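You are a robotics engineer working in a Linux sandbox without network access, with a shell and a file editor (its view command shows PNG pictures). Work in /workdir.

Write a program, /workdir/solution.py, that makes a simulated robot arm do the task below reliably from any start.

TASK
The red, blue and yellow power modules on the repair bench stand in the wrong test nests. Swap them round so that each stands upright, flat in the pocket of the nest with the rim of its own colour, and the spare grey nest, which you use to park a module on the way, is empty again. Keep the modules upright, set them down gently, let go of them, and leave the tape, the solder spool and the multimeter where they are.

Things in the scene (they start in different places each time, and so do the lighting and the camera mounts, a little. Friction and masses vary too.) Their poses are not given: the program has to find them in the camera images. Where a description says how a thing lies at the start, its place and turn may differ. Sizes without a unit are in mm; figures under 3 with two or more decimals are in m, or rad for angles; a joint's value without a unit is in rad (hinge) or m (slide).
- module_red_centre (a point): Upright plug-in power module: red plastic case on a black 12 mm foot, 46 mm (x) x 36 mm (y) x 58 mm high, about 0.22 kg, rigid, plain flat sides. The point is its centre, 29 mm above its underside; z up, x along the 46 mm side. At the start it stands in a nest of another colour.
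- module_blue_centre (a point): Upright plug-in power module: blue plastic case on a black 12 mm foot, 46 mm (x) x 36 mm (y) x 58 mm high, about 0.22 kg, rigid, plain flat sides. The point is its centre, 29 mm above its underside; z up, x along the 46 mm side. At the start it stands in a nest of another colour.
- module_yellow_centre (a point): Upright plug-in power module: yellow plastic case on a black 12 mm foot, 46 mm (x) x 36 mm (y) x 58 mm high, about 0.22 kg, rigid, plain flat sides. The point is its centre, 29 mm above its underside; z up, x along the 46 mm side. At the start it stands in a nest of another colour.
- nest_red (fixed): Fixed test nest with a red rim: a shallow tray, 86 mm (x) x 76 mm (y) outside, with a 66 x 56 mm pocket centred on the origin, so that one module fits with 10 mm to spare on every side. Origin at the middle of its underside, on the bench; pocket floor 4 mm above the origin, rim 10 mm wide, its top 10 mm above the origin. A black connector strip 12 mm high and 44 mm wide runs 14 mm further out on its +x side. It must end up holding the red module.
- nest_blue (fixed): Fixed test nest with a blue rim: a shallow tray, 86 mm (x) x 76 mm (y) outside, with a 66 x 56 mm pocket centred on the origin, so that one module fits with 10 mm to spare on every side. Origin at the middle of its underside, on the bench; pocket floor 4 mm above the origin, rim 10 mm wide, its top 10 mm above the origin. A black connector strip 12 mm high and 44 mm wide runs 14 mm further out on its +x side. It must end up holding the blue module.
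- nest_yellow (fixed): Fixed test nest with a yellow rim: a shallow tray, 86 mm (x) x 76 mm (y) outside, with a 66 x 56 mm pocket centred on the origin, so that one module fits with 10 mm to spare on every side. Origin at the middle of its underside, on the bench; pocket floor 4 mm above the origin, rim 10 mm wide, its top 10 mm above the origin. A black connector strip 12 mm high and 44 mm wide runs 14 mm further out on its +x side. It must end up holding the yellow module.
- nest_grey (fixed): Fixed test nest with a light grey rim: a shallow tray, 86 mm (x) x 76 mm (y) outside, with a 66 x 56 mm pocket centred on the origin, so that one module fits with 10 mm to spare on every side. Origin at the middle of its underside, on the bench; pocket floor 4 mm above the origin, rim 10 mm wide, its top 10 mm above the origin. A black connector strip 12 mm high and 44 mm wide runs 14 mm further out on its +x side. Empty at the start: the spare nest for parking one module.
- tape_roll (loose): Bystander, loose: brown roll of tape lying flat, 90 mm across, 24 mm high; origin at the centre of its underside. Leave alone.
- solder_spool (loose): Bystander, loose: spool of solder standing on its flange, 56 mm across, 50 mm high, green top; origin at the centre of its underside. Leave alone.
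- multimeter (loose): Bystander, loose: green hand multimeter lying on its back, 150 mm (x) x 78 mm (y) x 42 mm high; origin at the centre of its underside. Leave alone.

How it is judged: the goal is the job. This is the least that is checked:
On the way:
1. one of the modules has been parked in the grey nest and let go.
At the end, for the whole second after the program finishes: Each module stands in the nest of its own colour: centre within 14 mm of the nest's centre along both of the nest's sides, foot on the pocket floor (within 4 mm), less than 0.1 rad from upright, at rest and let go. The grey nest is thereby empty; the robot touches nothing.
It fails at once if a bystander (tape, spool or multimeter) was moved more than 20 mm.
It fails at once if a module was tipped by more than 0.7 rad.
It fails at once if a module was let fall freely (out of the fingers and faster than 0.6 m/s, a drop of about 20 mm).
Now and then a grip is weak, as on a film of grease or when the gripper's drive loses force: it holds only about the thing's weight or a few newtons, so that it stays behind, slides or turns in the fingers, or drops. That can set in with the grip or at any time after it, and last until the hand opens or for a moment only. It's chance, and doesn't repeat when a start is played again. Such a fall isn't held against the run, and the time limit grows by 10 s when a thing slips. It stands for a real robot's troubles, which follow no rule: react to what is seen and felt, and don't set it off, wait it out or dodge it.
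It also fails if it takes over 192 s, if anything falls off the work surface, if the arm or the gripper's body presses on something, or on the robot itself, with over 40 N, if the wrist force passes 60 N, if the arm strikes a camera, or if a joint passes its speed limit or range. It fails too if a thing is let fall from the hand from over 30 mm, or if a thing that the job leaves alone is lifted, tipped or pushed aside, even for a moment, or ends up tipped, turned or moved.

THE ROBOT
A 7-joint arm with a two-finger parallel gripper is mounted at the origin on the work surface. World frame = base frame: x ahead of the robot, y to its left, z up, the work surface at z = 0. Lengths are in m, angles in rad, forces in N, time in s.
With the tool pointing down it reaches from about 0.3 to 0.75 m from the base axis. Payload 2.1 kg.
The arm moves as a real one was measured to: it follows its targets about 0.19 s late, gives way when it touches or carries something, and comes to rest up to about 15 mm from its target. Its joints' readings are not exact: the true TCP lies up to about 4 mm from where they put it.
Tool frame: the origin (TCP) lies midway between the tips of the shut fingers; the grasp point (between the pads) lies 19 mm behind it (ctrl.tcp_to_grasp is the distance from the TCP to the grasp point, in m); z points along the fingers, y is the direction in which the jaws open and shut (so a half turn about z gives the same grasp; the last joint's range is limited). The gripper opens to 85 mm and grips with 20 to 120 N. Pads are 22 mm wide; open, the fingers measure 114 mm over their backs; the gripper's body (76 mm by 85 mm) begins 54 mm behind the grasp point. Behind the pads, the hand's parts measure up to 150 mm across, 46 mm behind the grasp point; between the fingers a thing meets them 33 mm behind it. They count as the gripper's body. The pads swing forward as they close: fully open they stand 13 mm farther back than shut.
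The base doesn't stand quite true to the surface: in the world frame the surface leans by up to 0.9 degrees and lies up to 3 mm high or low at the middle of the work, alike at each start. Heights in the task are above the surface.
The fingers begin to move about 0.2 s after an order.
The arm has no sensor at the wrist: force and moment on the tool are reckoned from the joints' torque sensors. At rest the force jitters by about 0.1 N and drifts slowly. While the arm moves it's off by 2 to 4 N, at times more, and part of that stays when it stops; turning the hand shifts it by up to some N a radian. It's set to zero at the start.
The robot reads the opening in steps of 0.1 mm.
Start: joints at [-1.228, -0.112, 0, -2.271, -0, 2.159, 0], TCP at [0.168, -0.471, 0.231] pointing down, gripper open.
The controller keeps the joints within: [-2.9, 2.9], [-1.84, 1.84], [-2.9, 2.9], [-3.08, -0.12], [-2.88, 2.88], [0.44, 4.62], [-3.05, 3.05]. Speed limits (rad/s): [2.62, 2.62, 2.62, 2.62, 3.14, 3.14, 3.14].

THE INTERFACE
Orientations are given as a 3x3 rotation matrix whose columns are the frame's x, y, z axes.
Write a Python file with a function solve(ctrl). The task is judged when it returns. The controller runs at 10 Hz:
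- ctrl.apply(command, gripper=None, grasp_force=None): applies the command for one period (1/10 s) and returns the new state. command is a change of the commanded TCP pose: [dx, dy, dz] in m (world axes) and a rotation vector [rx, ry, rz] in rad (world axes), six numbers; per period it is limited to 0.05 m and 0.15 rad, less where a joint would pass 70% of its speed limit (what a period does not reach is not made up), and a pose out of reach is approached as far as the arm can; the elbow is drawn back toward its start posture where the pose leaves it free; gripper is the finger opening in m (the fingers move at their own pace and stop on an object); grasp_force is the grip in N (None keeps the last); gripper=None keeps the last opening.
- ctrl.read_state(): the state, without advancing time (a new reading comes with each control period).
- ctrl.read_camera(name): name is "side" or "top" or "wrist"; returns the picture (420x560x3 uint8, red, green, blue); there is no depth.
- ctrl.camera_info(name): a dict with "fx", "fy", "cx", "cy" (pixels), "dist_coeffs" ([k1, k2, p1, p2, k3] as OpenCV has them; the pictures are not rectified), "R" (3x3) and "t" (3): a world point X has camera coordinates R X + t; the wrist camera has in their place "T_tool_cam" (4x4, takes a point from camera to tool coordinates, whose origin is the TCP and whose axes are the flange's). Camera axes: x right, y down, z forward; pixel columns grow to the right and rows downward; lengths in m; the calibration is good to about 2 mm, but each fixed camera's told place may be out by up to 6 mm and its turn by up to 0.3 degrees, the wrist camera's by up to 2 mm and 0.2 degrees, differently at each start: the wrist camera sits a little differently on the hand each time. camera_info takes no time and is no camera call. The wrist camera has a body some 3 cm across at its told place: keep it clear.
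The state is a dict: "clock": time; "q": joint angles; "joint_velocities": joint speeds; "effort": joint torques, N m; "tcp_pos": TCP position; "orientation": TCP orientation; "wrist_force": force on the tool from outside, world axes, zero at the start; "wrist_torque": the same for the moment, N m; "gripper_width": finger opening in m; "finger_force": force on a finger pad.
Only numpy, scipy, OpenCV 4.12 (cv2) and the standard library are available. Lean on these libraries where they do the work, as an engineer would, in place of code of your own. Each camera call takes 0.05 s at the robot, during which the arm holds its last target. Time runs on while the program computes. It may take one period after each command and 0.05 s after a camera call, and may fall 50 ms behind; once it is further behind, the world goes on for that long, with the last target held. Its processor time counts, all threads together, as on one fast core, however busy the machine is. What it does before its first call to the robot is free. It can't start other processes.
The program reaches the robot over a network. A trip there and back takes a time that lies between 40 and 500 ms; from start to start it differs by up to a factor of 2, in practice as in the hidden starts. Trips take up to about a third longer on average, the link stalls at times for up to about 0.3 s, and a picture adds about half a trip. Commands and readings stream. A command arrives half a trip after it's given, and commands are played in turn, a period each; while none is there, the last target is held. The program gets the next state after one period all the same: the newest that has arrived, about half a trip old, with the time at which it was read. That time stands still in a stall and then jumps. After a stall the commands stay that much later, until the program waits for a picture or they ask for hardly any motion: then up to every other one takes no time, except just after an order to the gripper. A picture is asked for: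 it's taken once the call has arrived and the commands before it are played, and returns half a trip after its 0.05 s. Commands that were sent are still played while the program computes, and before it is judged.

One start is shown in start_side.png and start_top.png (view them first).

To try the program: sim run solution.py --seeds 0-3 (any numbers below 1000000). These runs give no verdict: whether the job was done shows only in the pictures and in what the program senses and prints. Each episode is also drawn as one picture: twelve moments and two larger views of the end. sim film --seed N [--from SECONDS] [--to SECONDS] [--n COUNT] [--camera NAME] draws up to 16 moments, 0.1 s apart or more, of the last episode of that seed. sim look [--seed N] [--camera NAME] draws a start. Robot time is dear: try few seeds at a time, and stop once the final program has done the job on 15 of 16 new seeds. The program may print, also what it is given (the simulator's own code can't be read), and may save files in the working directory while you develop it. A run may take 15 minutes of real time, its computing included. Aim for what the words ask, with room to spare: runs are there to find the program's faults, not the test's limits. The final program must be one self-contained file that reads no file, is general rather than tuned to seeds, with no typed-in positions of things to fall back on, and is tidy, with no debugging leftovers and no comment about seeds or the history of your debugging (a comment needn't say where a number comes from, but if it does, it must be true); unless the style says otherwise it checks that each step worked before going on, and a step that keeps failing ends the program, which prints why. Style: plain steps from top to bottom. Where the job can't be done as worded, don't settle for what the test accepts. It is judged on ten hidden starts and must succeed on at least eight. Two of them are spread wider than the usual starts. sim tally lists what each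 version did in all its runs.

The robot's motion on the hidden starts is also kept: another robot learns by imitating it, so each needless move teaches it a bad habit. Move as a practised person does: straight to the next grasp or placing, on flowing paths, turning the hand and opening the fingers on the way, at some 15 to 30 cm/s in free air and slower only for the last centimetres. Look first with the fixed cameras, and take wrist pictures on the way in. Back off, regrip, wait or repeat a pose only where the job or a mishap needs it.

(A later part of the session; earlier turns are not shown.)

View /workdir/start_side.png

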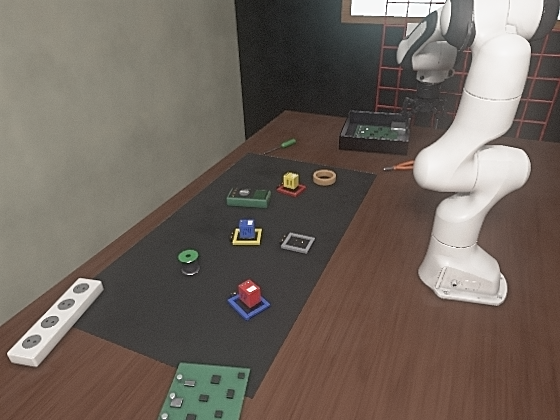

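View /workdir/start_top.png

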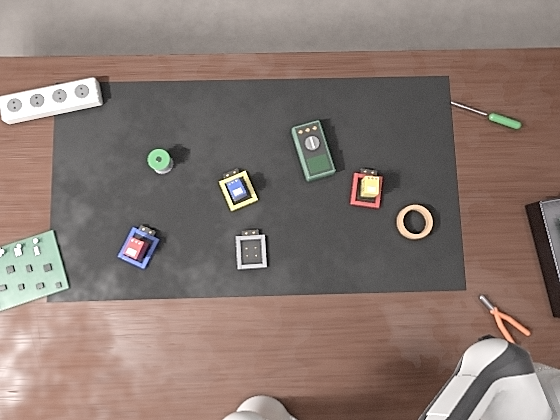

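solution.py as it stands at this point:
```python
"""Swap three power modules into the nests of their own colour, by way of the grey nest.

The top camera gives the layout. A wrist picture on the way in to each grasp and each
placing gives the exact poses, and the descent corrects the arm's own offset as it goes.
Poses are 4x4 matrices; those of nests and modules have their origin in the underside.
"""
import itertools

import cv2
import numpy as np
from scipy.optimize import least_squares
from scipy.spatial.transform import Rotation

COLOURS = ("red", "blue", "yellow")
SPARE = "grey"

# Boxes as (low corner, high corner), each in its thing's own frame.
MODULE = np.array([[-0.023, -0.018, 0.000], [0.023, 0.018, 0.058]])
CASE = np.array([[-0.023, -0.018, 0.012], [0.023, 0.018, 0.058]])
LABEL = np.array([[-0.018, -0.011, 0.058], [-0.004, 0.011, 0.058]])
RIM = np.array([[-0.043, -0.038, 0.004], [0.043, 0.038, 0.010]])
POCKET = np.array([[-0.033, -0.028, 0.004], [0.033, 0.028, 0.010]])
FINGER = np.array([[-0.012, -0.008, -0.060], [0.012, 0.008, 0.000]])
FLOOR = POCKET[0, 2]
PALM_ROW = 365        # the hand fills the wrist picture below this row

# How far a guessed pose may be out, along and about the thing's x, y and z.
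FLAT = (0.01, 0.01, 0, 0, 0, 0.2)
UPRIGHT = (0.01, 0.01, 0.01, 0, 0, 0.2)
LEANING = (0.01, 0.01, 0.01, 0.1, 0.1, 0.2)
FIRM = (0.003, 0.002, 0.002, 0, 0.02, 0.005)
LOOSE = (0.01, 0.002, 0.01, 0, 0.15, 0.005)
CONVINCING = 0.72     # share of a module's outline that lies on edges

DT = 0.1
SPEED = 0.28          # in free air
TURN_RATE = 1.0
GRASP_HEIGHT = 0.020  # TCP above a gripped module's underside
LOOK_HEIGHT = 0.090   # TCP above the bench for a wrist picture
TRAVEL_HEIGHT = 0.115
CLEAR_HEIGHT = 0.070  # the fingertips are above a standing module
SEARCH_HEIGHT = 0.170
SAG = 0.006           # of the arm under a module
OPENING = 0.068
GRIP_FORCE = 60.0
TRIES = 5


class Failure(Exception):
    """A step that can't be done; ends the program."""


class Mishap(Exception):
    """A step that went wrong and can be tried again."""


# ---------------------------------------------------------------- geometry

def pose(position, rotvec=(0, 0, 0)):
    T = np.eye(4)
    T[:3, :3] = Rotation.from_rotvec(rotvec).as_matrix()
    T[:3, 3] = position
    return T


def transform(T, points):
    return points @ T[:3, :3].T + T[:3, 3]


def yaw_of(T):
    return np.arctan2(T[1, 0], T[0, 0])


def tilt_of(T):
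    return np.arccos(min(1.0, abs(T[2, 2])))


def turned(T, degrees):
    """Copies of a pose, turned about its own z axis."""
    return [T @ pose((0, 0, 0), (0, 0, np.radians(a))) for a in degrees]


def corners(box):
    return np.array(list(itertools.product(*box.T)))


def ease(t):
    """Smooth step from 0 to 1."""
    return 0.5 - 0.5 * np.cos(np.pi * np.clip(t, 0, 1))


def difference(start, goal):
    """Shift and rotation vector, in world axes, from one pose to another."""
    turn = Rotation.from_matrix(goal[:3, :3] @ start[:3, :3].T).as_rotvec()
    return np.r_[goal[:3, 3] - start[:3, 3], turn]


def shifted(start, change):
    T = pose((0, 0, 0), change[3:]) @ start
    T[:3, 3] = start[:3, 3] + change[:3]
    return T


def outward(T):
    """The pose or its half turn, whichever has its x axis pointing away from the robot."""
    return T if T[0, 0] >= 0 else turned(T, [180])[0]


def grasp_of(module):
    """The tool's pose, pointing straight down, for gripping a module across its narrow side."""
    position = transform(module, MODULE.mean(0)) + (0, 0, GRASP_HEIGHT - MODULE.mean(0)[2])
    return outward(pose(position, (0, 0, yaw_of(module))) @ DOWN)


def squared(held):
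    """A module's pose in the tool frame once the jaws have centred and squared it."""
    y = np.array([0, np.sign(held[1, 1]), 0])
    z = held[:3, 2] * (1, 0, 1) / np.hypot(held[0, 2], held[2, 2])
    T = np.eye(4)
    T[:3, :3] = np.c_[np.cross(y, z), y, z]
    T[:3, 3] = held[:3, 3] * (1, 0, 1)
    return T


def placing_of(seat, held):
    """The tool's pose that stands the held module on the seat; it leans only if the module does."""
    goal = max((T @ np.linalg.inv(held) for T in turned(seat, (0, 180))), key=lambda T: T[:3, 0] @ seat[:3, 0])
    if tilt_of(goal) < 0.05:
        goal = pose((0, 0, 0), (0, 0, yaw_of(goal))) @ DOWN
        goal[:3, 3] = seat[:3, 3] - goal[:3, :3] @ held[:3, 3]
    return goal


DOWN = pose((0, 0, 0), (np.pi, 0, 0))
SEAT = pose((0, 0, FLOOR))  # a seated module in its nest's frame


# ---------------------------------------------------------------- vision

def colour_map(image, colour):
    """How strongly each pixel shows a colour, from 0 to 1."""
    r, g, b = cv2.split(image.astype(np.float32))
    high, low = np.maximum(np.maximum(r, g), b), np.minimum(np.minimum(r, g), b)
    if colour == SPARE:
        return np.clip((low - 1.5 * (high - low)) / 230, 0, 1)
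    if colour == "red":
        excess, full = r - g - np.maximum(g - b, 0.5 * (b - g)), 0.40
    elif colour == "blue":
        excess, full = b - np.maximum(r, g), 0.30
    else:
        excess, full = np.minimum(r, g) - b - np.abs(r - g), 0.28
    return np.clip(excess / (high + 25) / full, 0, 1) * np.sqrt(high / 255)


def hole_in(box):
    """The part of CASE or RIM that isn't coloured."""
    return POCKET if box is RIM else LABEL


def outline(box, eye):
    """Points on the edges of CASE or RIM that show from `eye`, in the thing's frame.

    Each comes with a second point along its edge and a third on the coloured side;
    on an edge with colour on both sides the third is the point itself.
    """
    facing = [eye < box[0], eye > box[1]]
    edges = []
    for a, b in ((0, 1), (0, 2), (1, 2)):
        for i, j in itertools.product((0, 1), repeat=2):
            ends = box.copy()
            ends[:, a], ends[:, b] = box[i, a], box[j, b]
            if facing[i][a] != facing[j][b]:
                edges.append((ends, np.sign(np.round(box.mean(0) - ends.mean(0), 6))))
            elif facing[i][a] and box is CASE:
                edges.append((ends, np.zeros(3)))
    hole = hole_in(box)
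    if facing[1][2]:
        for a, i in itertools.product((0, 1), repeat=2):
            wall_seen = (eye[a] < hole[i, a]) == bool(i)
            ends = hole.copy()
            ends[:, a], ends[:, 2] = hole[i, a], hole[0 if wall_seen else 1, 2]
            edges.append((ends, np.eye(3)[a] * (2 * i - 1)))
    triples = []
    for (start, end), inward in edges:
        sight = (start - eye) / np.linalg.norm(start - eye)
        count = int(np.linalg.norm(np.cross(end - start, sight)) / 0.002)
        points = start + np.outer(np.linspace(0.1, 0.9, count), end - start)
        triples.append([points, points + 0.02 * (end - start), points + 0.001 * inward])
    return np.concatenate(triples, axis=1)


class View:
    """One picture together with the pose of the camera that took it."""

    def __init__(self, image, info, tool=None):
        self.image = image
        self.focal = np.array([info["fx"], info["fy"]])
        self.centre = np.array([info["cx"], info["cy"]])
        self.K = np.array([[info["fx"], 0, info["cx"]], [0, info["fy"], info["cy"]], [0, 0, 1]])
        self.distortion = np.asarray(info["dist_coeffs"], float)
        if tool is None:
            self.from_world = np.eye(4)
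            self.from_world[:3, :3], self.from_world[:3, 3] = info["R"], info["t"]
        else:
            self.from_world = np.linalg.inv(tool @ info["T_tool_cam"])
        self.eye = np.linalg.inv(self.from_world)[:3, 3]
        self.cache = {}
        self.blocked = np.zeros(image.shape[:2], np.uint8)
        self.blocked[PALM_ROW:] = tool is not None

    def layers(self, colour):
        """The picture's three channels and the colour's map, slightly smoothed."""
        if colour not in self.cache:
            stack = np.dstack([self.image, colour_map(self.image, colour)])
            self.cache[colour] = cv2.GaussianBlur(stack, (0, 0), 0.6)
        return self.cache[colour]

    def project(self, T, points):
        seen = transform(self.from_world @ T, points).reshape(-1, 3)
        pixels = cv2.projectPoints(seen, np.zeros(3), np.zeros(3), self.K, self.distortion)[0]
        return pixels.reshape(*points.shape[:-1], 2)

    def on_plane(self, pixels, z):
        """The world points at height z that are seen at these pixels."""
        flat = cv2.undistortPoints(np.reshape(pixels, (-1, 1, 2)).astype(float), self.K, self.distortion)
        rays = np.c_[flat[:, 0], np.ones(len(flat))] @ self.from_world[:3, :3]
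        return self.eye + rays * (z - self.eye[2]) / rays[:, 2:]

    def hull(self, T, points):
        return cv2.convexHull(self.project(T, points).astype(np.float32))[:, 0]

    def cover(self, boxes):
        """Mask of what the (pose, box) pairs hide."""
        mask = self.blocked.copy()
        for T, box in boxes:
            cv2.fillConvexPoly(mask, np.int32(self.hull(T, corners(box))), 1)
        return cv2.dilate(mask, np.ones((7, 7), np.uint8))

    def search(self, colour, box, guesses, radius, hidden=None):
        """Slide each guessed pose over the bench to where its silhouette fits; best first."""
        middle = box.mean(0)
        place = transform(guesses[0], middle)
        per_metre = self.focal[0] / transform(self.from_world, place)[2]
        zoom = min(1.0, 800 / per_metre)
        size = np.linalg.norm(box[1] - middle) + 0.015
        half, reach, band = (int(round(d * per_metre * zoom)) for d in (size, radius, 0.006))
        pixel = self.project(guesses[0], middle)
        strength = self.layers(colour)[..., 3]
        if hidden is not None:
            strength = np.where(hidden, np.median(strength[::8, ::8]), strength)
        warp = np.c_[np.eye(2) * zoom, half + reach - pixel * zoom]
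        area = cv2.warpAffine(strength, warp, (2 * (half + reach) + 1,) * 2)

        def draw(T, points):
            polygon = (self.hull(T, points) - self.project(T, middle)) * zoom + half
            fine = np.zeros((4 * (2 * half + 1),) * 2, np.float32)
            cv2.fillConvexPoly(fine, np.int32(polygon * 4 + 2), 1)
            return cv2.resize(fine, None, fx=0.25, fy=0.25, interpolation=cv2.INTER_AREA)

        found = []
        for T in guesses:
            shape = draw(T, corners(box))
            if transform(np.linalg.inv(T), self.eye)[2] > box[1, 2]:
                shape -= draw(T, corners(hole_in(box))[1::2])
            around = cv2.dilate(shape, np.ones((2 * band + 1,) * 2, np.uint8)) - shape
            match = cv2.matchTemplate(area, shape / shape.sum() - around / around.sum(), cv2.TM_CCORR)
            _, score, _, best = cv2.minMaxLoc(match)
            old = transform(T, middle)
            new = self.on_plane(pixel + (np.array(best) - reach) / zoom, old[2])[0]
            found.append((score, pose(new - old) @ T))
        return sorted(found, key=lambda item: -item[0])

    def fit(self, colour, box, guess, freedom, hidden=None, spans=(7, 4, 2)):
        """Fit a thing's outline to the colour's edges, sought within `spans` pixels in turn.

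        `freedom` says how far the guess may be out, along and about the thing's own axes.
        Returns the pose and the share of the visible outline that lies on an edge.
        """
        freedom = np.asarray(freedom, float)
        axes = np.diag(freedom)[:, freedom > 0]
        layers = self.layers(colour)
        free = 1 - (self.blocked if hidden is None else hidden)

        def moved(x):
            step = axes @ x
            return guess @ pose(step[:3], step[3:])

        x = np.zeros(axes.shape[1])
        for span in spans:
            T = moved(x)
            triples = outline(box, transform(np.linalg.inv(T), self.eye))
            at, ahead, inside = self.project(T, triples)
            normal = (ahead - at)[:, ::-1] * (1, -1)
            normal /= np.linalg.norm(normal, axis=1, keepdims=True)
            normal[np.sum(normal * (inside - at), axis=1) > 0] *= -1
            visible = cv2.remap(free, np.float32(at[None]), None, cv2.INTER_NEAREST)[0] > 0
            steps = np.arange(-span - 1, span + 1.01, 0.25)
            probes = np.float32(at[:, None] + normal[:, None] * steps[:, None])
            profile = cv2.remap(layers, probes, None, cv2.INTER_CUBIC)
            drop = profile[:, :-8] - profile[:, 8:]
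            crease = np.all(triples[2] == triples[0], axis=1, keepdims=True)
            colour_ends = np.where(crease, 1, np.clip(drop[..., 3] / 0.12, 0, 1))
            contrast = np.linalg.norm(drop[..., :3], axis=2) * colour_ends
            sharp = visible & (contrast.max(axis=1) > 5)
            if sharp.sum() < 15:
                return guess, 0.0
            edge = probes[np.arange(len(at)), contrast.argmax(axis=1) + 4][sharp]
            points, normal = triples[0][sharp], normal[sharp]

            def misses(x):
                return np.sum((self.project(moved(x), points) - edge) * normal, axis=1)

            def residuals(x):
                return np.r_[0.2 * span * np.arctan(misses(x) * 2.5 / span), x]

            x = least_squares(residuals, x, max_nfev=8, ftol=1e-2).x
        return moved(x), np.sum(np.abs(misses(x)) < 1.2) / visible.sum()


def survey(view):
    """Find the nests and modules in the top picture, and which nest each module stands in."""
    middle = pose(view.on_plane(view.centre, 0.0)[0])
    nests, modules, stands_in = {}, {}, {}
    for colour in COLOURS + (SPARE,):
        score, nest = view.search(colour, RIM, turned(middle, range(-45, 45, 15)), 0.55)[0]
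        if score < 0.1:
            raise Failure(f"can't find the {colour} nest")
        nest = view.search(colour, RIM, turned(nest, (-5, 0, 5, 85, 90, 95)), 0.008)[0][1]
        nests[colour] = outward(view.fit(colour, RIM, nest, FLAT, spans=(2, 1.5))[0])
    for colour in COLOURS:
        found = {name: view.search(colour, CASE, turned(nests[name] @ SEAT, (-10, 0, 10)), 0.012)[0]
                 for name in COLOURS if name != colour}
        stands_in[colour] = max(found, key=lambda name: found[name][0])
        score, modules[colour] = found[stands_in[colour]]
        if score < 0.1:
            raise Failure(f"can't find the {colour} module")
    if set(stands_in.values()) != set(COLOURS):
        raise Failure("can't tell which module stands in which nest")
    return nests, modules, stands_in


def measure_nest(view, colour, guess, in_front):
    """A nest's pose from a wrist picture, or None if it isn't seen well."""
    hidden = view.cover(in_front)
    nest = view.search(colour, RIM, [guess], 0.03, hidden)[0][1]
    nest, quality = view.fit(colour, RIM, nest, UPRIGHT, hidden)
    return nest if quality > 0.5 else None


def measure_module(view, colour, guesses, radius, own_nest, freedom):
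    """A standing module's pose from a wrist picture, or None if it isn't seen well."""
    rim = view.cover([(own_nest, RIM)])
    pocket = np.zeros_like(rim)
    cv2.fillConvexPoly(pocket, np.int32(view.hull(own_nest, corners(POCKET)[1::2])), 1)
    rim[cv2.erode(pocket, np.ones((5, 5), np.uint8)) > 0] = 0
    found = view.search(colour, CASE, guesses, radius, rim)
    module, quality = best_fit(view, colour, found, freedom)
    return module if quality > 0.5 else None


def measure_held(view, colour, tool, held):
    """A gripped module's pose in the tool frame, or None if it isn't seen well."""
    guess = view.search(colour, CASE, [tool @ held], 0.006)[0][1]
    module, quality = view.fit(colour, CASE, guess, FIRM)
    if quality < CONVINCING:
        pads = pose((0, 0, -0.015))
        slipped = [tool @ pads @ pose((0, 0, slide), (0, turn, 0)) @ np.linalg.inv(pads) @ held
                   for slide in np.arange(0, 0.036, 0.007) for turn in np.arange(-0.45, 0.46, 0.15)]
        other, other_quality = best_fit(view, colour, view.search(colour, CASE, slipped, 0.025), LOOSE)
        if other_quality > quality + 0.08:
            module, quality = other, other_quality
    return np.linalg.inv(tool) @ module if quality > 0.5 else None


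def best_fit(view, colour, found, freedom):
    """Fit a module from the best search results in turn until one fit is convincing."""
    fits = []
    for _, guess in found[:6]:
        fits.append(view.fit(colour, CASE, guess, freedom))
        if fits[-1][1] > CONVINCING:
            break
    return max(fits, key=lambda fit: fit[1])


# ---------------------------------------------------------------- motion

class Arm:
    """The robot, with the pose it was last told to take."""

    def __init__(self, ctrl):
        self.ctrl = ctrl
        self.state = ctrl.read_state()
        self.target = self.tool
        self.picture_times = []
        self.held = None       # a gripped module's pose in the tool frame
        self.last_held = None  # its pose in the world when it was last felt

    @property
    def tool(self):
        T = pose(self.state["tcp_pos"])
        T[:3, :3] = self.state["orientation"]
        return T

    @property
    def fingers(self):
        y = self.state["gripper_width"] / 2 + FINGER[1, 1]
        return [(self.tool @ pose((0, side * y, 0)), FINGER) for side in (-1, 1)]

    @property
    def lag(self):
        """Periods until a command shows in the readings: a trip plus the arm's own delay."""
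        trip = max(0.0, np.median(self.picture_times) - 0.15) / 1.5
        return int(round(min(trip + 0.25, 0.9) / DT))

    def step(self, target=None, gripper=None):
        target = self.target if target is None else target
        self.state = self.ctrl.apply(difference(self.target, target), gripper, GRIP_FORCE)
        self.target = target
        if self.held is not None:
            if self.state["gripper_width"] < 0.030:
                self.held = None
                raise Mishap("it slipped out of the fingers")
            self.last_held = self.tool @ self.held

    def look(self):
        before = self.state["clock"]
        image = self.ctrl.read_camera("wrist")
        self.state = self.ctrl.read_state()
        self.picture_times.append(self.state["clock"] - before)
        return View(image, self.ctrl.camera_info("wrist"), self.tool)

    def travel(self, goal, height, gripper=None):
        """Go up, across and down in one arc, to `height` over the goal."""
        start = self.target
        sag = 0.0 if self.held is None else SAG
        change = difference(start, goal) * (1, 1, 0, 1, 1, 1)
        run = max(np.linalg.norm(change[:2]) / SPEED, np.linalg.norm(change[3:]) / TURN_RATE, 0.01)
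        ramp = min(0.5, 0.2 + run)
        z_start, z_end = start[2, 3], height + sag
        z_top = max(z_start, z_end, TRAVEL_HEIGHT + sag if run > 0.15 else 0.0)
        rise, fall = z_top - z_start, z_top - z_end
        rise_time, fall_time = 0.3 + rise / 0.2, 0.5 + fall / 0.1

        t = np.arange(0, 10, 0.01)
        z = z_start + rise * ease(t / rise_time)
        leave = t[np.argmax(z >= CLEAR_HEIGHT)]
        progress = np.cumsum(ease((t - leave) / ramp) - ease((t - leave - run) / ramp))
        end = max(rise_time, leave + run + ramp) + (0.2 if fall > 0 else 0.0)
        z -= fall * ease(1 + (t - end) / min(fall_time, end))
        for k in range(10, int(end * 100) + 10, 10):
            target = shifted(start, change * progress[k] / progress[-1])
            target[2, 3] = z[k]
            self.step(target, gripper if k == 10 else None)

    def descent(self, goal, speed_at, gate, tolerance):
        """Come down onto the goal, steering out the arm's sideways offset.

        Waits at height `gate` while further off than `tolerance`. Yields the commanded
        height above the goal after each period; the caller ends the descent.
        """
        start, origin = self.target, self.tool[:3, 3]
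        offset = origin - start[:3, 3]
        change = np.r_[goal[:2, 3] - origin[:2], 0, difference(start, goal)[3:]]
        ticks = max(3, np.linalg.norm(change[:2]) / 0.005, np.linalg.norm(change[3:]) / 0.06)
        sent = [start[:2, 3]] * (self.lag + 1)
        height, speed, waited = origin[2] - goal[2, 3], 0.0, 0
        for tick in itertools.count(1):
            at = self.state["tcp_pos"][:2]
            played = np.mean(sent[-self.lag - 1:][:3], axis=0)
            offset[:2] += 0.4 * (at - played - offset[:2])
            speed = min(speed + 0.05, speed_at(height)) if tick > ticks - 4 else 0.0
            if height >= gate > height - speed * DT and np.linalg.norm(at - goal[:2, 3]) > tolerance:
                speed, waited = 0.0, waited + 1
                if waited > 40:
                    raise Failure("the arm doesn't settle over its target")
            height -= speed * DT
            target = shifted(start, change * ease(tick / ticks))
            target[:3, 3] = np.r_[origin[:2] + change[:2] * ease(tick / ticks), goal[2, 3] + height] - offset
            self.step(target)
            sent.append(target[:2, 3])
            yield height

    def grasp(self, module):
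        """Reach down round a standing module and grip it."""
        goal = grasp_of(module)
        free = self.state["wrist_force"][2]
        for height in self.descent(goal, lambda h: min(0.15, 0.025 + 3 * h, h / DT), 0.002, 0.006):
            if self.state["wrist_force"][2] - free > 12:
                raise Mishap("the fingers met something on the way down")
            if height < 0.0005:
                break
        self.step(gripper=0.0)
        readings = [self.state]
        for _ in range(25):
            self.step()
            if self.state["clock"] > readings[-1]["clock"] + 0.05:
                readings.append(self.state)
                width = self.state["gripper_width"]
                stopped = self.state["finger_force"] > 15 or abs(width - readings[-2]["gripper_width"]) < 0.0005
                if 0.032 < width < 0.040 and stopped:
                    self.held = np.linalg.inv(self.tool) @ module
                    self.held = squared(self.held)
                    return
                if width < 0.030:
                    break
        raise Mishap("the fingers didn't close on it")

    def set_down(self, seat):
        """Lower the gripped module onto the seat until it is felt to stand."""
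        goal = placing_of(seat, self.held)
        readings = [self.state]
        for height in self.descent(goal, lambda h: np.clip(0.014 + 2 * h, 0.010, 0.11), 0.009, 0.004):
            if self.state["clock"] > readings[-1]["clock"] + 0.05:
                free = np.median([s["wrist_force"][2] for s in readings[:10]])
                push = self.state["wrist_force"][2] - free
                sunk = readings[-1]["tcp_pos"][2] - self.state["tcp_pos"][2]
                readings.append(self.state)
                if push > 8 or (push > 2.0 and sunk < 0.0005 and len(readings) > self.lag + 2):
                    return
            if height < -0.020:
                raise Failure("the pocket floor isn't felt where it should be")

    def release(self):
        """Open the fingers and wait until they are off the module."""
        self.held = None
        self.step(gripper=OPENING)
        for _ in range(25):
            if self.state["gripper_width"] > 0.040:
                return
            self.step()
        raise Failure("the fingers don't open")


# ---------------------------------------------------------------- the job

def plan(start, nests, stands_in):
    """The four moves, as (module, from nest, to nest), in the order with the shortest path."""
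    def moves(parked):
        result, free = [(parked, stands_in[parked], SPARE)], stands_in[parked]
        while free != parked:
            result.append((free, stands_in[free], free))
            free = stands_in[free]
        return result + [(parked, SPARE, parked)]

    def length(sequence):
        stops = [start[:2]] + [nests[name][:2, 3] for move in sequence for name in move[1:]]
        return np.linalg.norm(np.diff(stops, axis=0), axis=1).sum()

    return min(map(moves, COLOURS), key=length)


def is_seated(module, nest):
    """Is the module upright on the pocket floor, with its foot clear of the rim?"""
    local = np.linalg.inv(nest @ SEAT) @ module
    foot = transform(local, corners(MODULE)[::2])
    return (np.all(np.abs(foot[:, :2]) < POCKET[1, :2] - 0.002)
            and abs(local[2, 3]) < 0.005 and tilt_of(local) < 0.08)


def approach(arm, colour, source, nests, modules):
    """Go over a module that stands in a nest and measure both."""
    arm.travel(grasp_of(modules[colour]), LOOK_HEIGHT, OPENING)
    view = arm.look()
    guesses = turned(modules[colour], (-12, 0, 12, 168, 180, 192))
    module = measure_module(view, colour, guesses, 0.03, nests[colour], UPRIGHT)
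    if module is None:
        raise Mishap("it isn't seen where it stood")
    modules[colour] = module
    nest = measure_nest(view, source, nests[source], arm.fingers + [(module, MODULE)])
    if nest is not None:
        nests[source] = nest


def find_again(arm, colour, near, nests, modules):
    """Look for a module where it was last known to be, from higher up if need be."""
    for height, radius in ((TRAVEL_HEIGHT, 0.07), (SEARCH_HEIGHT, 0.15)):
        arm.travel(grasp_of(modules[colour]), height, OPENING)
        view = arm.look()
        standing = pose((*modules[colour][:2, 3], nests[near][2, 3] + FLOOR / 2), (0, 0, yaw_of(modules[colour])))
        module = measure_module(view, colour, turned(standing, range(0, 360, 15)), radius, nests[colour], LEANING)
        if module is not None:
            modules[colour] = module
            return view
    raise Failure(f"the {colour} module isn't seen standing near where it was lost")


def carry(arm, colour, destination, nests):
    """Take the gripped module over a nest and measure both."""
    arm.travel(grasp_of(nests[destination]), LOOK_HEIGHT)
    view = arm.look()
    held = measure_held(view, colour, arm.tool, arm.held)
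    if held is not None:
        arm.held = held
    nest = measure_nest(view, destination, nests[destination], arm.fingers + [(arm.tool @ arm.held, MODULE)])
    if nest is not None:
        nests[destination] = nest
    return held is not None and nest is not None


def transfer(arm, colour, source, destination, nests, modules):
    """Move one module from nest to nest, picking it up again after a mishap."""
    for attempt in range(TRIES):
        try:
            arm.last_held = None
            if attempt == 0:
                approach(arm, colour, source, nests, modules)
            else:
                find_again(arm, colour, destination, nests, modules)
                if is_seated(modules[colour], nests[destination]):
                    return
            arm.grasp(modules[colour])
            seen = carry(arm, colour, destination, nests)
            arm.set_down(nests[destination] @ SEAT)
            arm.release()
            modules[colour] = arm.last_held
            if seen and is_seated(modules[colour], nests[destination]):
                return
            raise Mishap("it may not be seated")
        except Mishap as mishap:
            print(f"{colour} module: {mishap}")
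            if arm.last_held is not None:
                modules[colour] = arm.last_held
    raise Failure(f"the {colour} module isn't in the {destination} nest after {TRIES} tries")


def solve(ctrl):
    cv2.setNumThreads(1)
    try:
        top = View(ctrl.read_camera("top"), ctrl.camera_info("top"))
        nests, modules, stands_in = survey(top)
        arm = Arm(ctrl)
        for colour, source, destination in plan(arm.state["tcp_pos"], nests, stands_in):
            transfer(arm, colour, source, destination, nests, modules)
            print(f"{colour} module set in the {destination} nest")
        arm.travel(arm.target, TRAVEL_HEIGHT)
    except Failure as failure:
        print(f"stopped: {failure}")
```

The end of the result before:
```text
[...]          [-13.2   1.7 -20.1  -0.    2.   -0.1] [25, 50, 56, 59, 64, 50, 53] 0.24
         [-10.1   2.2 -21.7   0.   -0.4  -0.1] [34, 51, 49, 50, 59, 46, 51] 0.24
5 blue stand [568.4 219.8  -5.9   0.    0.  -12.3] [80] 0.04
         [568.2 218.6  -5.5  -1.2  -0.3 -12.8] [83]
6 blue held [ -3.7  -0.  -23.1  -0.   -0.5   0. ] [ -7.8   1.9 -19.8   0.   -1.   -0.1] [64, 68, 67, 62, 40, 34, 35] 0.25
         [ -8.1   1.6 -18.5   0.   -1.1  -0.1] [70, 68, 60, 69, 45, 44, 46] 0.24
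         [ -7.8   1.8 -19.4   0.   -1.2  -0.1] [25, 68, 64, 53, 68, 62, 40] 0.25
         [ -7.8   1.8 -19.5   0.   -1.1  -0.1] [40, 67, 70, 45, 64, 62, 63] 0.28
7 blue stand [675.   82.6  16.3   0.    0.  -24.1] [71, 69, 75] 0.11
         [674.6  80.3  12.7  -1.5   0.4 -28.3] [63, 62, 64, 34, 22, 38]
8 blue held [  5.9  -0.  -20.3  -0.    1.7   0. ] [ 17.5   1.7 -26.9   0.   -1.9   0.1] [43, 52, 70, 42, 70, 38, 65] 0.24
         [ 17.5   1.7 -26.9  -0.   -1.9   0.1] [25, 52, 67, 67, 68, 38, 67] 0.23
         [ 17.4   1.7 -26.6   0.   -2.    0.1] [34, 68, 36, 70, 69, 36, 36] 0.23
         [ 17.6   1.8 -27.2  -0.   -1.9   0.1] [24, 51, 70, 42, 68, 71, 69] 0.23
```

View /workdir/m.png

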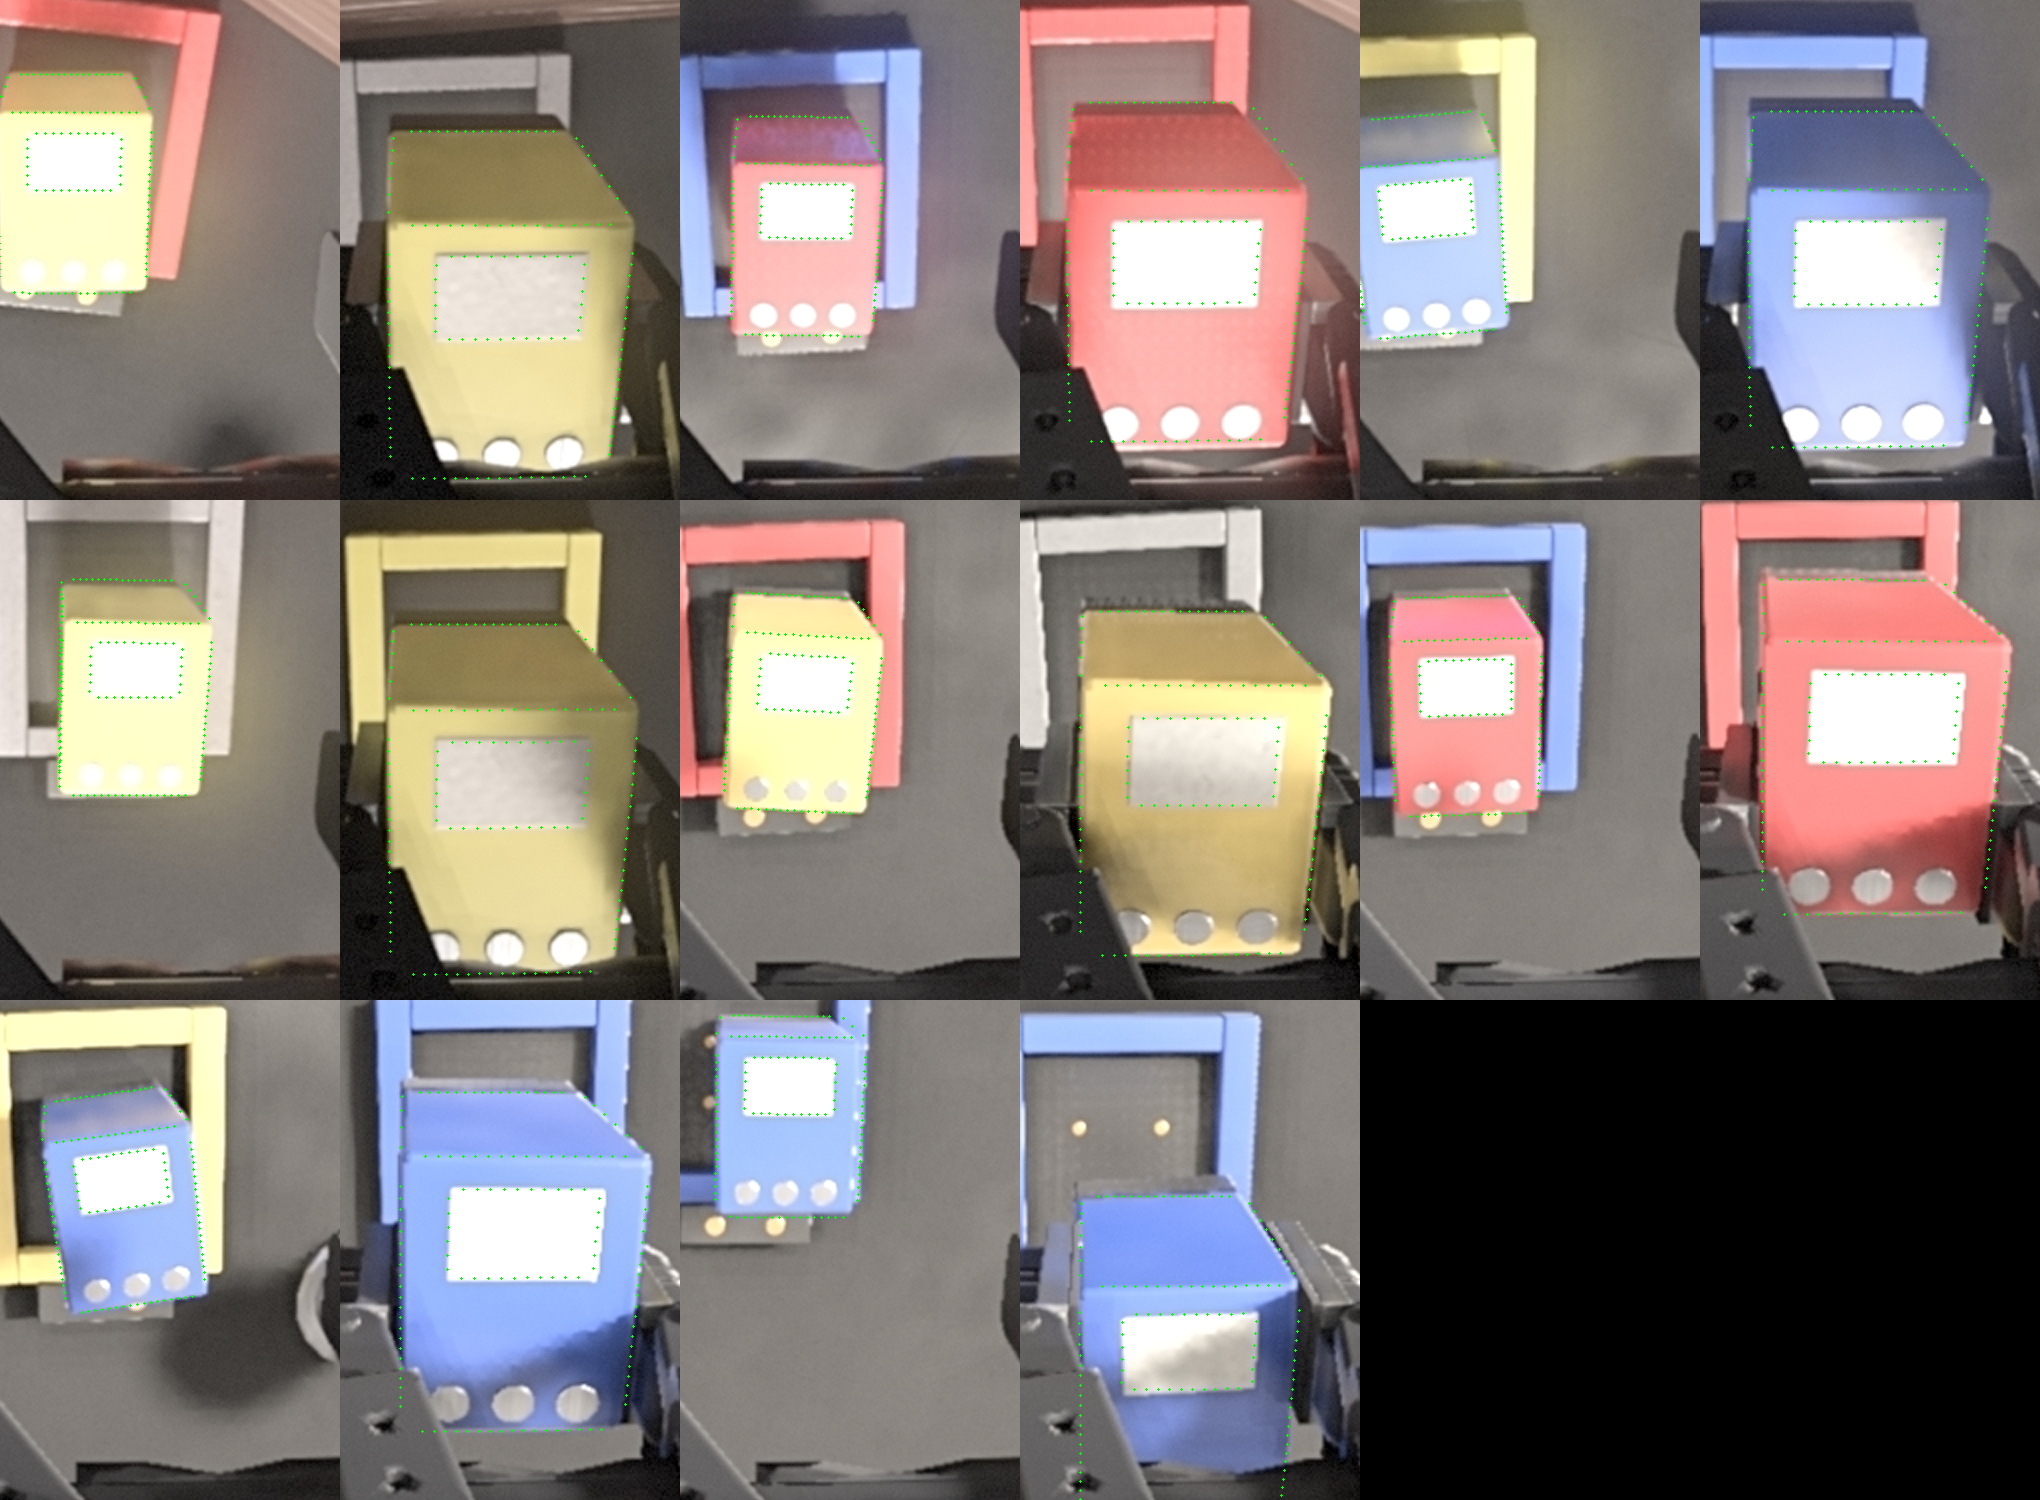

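```bash
cd /workdir; cat > ed.py <<'E'
s=open('solution.py').read()
def rep(a,b):
    global s
    assert a in s,a
    s=s.replace(a,b)
def between(a,b,new):
    global s
    i=s.index(a);j=s.index(b,i) if b else len(s);s=s[:i]+new+s[j:]
def save(): open('solution.py','w').write(s)
E
python3 - <<'E'
from ed import *
rep("[[-0.018, -0.011, 0.058], [-0.004, 0.011, 0.058]]","[[-0.0182, -0.0112, 0.058], [-0.0038, 0.0112, 0.058]]")
rep("0.002, 0, 0.02, 0.005)","0.002, 0.01, 0.02, 0.02)")
rep("0.01, 0, 0.15, 0.005)","0.01, 0.01, 0.15, 0.02)")
rep("        return moved(x), np.sum(np.abs(misses(x)) < 1.2) / visible.sum()","        tolerance = max(1.2, 0.0006 * self.scale(moved(x), box))\n        return moved(x), np.sum(np.abs(misses(x)) < tolerance) / visible.sum()")
rep('''        place = transform(guesses[0], middle)
        per_metre = self.focal[0] / transform(self.from_world, place)[2]
''','''        per_metre = self.scale(guesses[0], box)
''')
rep("    def hull(",'''    def scale(self, T, box):
        """Pixels per metre at a box's middle."""
        return self.focal[0] / transform(self.from_world @ T, box.mean(0))[2]

    def hull(''')
rep("SAG = 0.006           # of the arm under a module\n","SAG = 0.006           # of the arm under a module\nSHORTFALL = 0.004     # coming down, the arm stays this much nearer its base than told\n")
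rep('''    def look(self):
''','''    def look(self, settle=2):
        """Take a wrist picture once the arm has caught up with its target."""
        for _ in range(settle):
            self.step()
''')
rep('''* (1, 1, 0, 1, 1, 1)
''','''* (1, 1, 0, 1, 1, 1)
        change[:2] += SHORTFALL * radial(goal)
''')
rep("(0.2 if fall > 0 else 0.0)","(0.25 if fall > 0 else 0.0)")
rep('''def outward(T)''','''def radial(T):
    """The level direction from the robot's base to a pose."""
    return T[:2, 3] / np.linalg.norm(T[:2, 3])


def outward(T)''')
rep('''            offset[:2] += 0.4 * (at - played - offset[:2])
''','''            if tick <= 4:
                offset[:2] -= 0.2 * SHORTFALL * radial(goal)
            elif tick > self.lag + 2 and height > 0:
                offset[:2] += 0.2 * (at - played - offset[:2])
''')
rep("np.clip(0.014 + 2 * h, 0.010, 0.11), 0.009, 0.004)","np.clip(0.014 + 1.7 * h, 0.010, 0.10), 0.008, 0.0045)")
rep("min(0.15, 0.025 + 3 * h, h / DT), 0.002, 0.006)","min(0.13, 0.02 + 2.5 * h, h / DT), 0.0005, 0.007)")
rep('''                    self.held = np.linalg.inv(self.tool) @ module
                    self.held = squared(self.held)
''','''                    self.held = squared(np.linalg.inv(self.tool) @ module)
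''')
rep("if height < -0.020:","if goal[2, 3] + height < seat[2, 3] - 0.005:")
rep('''        self.held = None
        self.step(gripper=OPENING)
''','''        self.held = None
        unloaded = self.target.copy()
        unloaded[2, 3] = max(unloaded[2, 3], self.state["tcp_pos"][2] - 0.003)
        self.step(unloaded, OPENING)
''')
between("def survey(view)","def measure_nest",'''class Bench:
    """What is known of the nests and the modules; starts from the top picture."""

    def __init__(self, view):
        self.nests, self.modules, self.stands_in = {}, {}, {}
        self.seen_close = False
        middle = pose(view.on_plane(view.centre, 0.0)[0])
        for colour in COLOURS + (SPARE,):
            score, nest = view.search(colour, RIM, turned(middle, range(-45, 45, 15)), 0.55)[0]
            if score < 0.1:
                raise Failure(f"can't find the {colour} nest")
            nest = view.search(colour, RIM, turned(nest, (-5, 0, 5, 85, 90, 95)), 0.008)[0][1]
            self.nests[colour] = outward(view.fit(colour, RIM, nest, FLAT, spans=(2, 1.5))[0])
        for colour in COLOURS:
            found = {name: view.search(colour, CASE, turned(self.nests[name] @ SEAT, (-10, 0, 10)), 0.012)[0]
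                     for name in COLOURS if name != colour}
            self.stands_in[colour] = max(found, key=lambda name: found[name][0])
            score, self.modules[colour] = found[self.stands_in[colour]]
            if score < 0.08:
                raise Failure(f"can't find the {colour} module")
        if set(self.stands_in.values()) != set(COLOURS):
            raise Failure("can't tell which module stands in which nest")

    def measure_nest(self, view, colour, in_front):
        """Update a nest from a wrist picture; says whether it was seen well.

        The first nest seen so also takes the top camera's offset out of the whole layout.
        """
        hidden = view.cover(in_front)
        nest = view.search(colour, RIM, [self.nests[colour]], 0.03, hidden)[0][1]
        nest, quality = view.fit(colour, RIM, nest, UPRIGHT, hidden)
        if quality < 0.55:
            return False
        if not self.seen_close:
            shift = pose((nest[:3, 3] - self.nests[colour][:3, 3]) * (1, 1, 0))
            self.nests = {name: shift @ T for name, T in self.nests.items()}
            self.modules = {name: shift @ T for name, T in self.modules.items()}
            self.seen_close = True
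        self.nests[colour] = nest
        return True


''')
between("\ndef measure_nest(view","\ndef measure_module","")
between("def plan(",None,'''def plan(start, bench):
    """The four moves, as (module, from nest, to nest), in the order with the shortest path."""
    def moves(parked):
        free = bench.stands_in[parked]
        result = [(parked, free, SPARE)]
        while free != parked:
            result.append((free, bench.stands_in[free], free))
            free = bench.stands_in[free]
        return result + [(parked, SPARE, parked)]

    def length(sequence):
        stops = [start[:2]] + [bench.nests[name][:2, 3] for move in sequence for name in move[1:]]
        return np.linalg.norm(np.diff(stops, axis=0), axis=1).sum()

    return min(map(moves, COLOURS), key=length)


def is_seated(module, nest):
    """Is the module upright in the pocket, with its foot clear of the rim?"""
    local = np.linalg.inv(nest @ SEAT) @ module
    foot = transform(local, corners(MODULE)[::2])
    return (np.all(np.abs(foot[:, :2]) < POCKET[1, :2] - 0.002)
            and abs(local[2, 3]) < 0.008 and tilt_of(local) < 0.09)


def approach(arm, bench, colour, source):
    """Go over a module that stands in a nest, and measure both."""
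    arm.travel(grasp_of(bench.modules[colour]), LOOK_HEIGHT, OPENING)
    view = arm.look()
    guesses = turned(upright(bench.modules[colour], bench.nests[source]), (-12, 0, 12, 168, 180, 192))
    module = measure_module(view, colour, guesses, 0.03, bench.nests[colour], UPRIGHT)
    if module is None:
        raise Mishap("it isn't seen where it stood")
    bench.measure_nest(view, source, arm.fingers + [(module, MODULE)])
    bench.modules[colour] = module


def find_again(arm, bench, colour):
    """Look for a module where it was last known to be, from higher up if need be."""
    last = bench.modules[colour]
    nearest = min(bench.nests.values(), key=lambda nest: np.linalg.norm(nest[:2, 3] - last[:2, 3]))
    guesses = turned(upright(last, nearest), range(0, 360, 15))
    for height, radius in ((TRAVEL_HEIGHT, 0.07), (SEARCH_HEIGHT, 0.15)):
        arm.travel(grasp_of(last), height, OPENING)
        module = measure_module(arm.look(4), colour, guesses, radius, bench.nests[colour], LEANING)
        if module is not None:
            bench.modules[colour] = module
            return
    raise Failure(f"the {colour} module isn't seen standing near where it was lost")


def carry(arm, bench, colour, destination):
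    """Take the gripped module over a nest and measure both; says whether both were seen."""
    arm.travel(grasp_of(bench.nests[destination]), LOOK_HEIGHT)
    view = arm.look()
    held = measure_held(view, colour, arm.tool, arm.held)
    if held is not None:
        arm.held = held
    nest_seen = bench.measure_nest(view, destination, arm.fingers + [(arm.tool @ arm.held, MODULE)])
    return nest_seen and held is not None


def transfer(arm, bench, colour, source, destination):
    """Move one module from nest to nest, picking it up again after a mishap."""
    for attempt in range(TRIES):
        try:
            arm.last_held = None
            if attempt == 0:
                approach(arm, bench, colour, source)
            else:
                find_again(arm, bench, colour)
                if is_seated(bench.modules[colour], bench.nests[destination]):
                    return
            arm.grasp(bench.modules[colour])
            seen = carry(arm, bench, colour, destination)
            arm.set_down(bench.nests[destination] @ SEAT)
            arm.release()
            if not (seen and is_seated(arm.last_held, bench.nests[destination])):
                raise Mishap("it may not be seated")
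            bench.modules[colour] = arm.last_held
            return
        except Mishap as mishap:
            print(f"{colour} module: {mishap}")
            if arm.last_held is not None:
                bench.modules[colour] = arm.last_held
    raise Failure(f"the {colour} module isn't in the {destination} nest after {TRIES} tries")


def solve(ctrl):
    cv2.setNumThreads(1)
    try:
        bench = Bench(View(ctrl.read_camera("top"), ctrl.camera_info("top")))
        arm = Arm(ctrl)
        for colour, source, destination in plan(arm.state["tcp_pos"], bench):
            transfer(arm, bench, colour, source, destination)
            print(f"{colour} module set in the {destination} nest")
        find_again(arm, bench, colour)
        print("final", np.round((np.linalg.inv(bench.nests[colour] @ SEAT) @ bench.modules[colour])[:3, 3] * 1e3, 1), is_seated(bench.modules[colour], bench.nests[colour]))
    except Failure as failure:
        print(f"stopped: {failure}")
''')
rep("def grasp_of(",'''def upright(module, nest):
    """The module's pose stood upright, at the height of a nest's pocket floor."""
    return pose((*module[:2, 3], nest[2, 3] + FLOOR), (0, 0, yaw_of(module)))


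def grasp_of(''')
save()
E
cat solution.py tail.py > dev.py; sim run dev.py --seeds 2-5
```

```text
seed 2: ran (52.44 s, 0.32 s of it while the program computed)
  peaks (forces smoothed over 0.04 s; joint_speed as a share of its limit): {'wrist_N': 11.25, 'joint_speed': 0.42}
  printed:
      grasp 4.3+1.9 lag 6 [ -3.8  -0.  -22.7  -0.   -0.5   0. ] F 61
      down 8.9+2.4 held [ -4.5   1.4 -27.7  -0.2  -0.4  -0.2] seat [ 2.8 -0.6 -1.  -0.3  0.6 -0.6]
    yellow module set in the grey nest
      grasp 15.4+1.9 lag 6 [ -0.9  -0.  -23.6  -0.   -0.7   0. ] F 61
      down 20.3+2.2 held [ -4.    1.2 -23.6  -0.1   1.2   0.3] seat [-0.8 -1.4 -0.5 -1.2  1.8 -0.5]
    red module set in the red nest
      grasp 26.2+2.0 lag 6 [ -3.8  -0.  -23.1  -0.   -0.5   0. ] F 61
      down 31.0+2.7 held [ -4.5   1.7 -22.    0.1  -1.2  -0.3] seat [ 0.6  1.7 -2.4 -1.  -0.7 -0.6]
    blue module set in the blue nest
      grasp 38.0+1.9 lag 6 [ -0.6  -0.  -20.3  -0.   -0.7   0. ] F 61
      down 43.7+2.7 held [  0.7   1.5 -21.   -0.   -0.1  -0. ] seat [ 3.3  0.1 -1.8 -0.8  0.4  0.6]
    yellow module set in the yellow nest
    final [ 4.8 -3.2 -2.3] True
      t=49.1 q 0rN85 0bN96 0yN82 0gN100 1yM90 1rN95 2yM89 2gN97 3rM79 3bN97 4rM79 4rN100 5bM79 5yN97 6bM85 6bN99 7yM85 7gN94 8yM84 8yN97 9yM97
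       /workdir/data/r564506.pkl
seed 3: ran (54.92 s, 0.43 s of it while the program computed)
  peaks (forces smoothed over 0.04 s; joint_speed as a share of its limit): {'wrist_N': 10.59, 'joint_speed': 0.37}
  printed:
      grasp 4.1+1.9 lag 7 [ -3.3  -0.  -22.   -0.   -0.3   0. ] F 62
      down 9.2+2.6 held [ -3.6   1.3 -22.9  -0.1   0.5  -0.3] seat [ 1.4 -2.2 -2.2  0.5  1.3 -0.6]
    yellow module set in the grey nest
      grasp 16.3+1.8 lag 7 [ -0.6  -0.  -21.9  -0.   -0.7   0. ] F 59
      down 20.9+2.3 held [ -2.1   1.  -22.8  -0.2  -0.2  -0.1] seat [-0.4  1.4 -1.2 -0.5  0.8 -0.4]
    red module set in the red nest
      grasp 27.5+2.1 lag 6 [ -4.4  -0.  -22.6  -0.   -0.3   0. ] F 60
      down 32.9+2.6 held [ -4.2   2.1 -22.7   0.1  -0.4  -0.8] seat [ 1.3  2.8 -1.9 -0.1  0.5 -0.9]
    blue module set in the blue nest
      grasp 40.1+1.9 lag 7 [  0.7  -0.  -20.6  -0.   -0.8   0. ] F 61
      down 46.4+2.3 held [  2.2   1.1 -21.9  -0.1  -0.2  -0.2] seat [ 2.1 -1.1 -0.8 -1.   0.4 -0.2]
    yellow module set in the yellow nest
    final [ 2.7 -4.4 -0. ] True
      t=51.4 q 0rN87 0bN86 0yN100 0gN100 1yM77 1rN95 2yM74 2gN95 3rM91 3bN91 4rM73 4rN99 5bM58 5bM60 5bM37 5bM55 5bM36 5bM29 5yN94 6bM90 6bN96 7yM70 7yM70 7yM70 7yM38 7yM28 7yM29 7gN87 8yM85 8yN93 9yM93
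       /workdir/data/r350848.pkl
seed 4: ran (50.03 s, 0.23 s of it while the program computed)
  peaks (forces smoothed over 0.04 s; joint_speed as a share of its limit): {'wrist_N': 8.03, 'joint_speed': 0.43}
  printed:
      grasp 3.8+2.0 lag 5 [ -4.   -0.  -23.5  -0.   -0.5   0. ] F 61
      down 8.8+2.1 held [ -3.7   1.2 -23.1  -0.2  -0.8  -0.1] seat [-0.3  1.8 -0.8  0.2 -0.1 -1.2]
    yellow module set in the grey nest
      grasp 14.4+1.8 lag 5 [ -1.8  -0.  -23.2  -0.   -0.6   0. ] F 61
      down 19.6+2.1 held [ -2.6   1.3 -23.9  -0.1  -0.8   0.1] seat [ 1.   1.9 -1.9  0.1  0.1 -0.7]
    red module set in the red nest
      grasp 26.2+1.8 lag 5 [ -3.9  -0.  -21.9  -0.   -0.5   0. ] F 61
      down 30.5+2.5 held [ -5.5   1.8 -20.5   0.1  -0.7   0.2] seat [ 1.5  2.  -1.4 -0.8 -0.2  0.8]
    blue module set in the blue nest
      grasp 36.8+2.0 lag 5 [  0.8  -0.  -19.6  -0.   -0.6   0. ] F 61
      down 42.2+2.7 held [  1.5   1.4 -20.6  -0.   -0.7  -0.3] seat [ 2.6 -1.1 -1.7 -0.9 -0.2 -0.3]
    yellow module set in the yellow nest
    final [ 2.9 -4.8 -1.8] True
      t=47.2 q 0rN81 0bN90 0yN93 0gN100 1yM92 1rN90 2yM88 2gN94 3rM91 3bN97 4rM85 4rN97 5bM76 5yN95 6bM81 6bN95 7yM93 7gN95 8yM86 8yN93 9yM96
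       /workdir/data/r360043.pkl
seed 5: ran (55.82 s, 0.56 s of it while the program computed)
  peaks (forces smoothed over 0.04 s; joint_speed as a share of its limit): {'wrist_N': 9.17, 'joint_speed': 0.42}
  printed:
      grasp 3.5+1.7 lag 6 [ -1.7  -0.  -21.2  -0.   -0.6   0. ] F 17
    blue module: it slipped out of the fingers
      grasp 8.4+2.0 lag 5 [ -3.5  -0.  -22.8  -0.    1.4  -0. ] F 61
      down 14.1+2.5 held [ -0.7   1.8 -22.7  -0.1   0.6   0.3] seat [ 2.3 -3.1 -2.9 -0.6  1.4 -0.6]
    blue module set in the grey nest
      grasp 19.9+2.0 lag 5 [  2.   -0.  -20.2  -0.   -0.5   0. ] F 61
      down 26.3+2.4 held [  1.2   1.8 -21.8  -0.1  -1.2   0.2] seat [ 1.3  0.2 -1.   0.6 -0.5  0.4]
    yellow module set in the yellow nest
      grasp 31.9+1.8 lag 5 [ -0.4  -0.  -21.5  -0.   -0.5   0. ] F 61
      down 37.5+2.3 held [ -2.6   1.1 -19.3  -0.3   2.3  -0.7] seat [ 2.   1.1 -0.9 -0.8  3.   0.4]
    red module set in the red nest
      grasp 43.3+1.8 lag 5 [ -2.4  -0.  -22.7  -0.   -0.6   0. ] F 61
      down 48.3+2.1 held [ -2.3   1.8 -22.8  -0.1  -0.4  -0. ] seat [-0.8  1.1 -0.2 -0.3  0.4  0.7]
    blue module set in the blue nest
    final [-0.9 -1.2 -3.6] True
      t=52.7 q 0rN72 0bN87 0yN76 0gN100 1bM80 1yN93 2bM80 3bM80 3gN98 4yM80 4rN99 5yM60 5yM66 5yM71 5yM65 5yM82 5yN94 6rM85 6bN95 7rM67 7rM64 7rM50 7rM63 7rM53 7rM47 7rM64 7rN97 8bM78 8gN85 9bM84 9bN95 10bM89
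       /workdir/data/r377761.pkl
seed 2 drawn, picture: /workdir/pics/film_9_2.png
seed 3 drawn, picture: /workdir/pics/film_9_3.png
seed 4 drawn, picture: /workdir/pics/film_9_4.png
seed 5 drawn, picture: /workdir/pics/film_9_5.png
4 run
```

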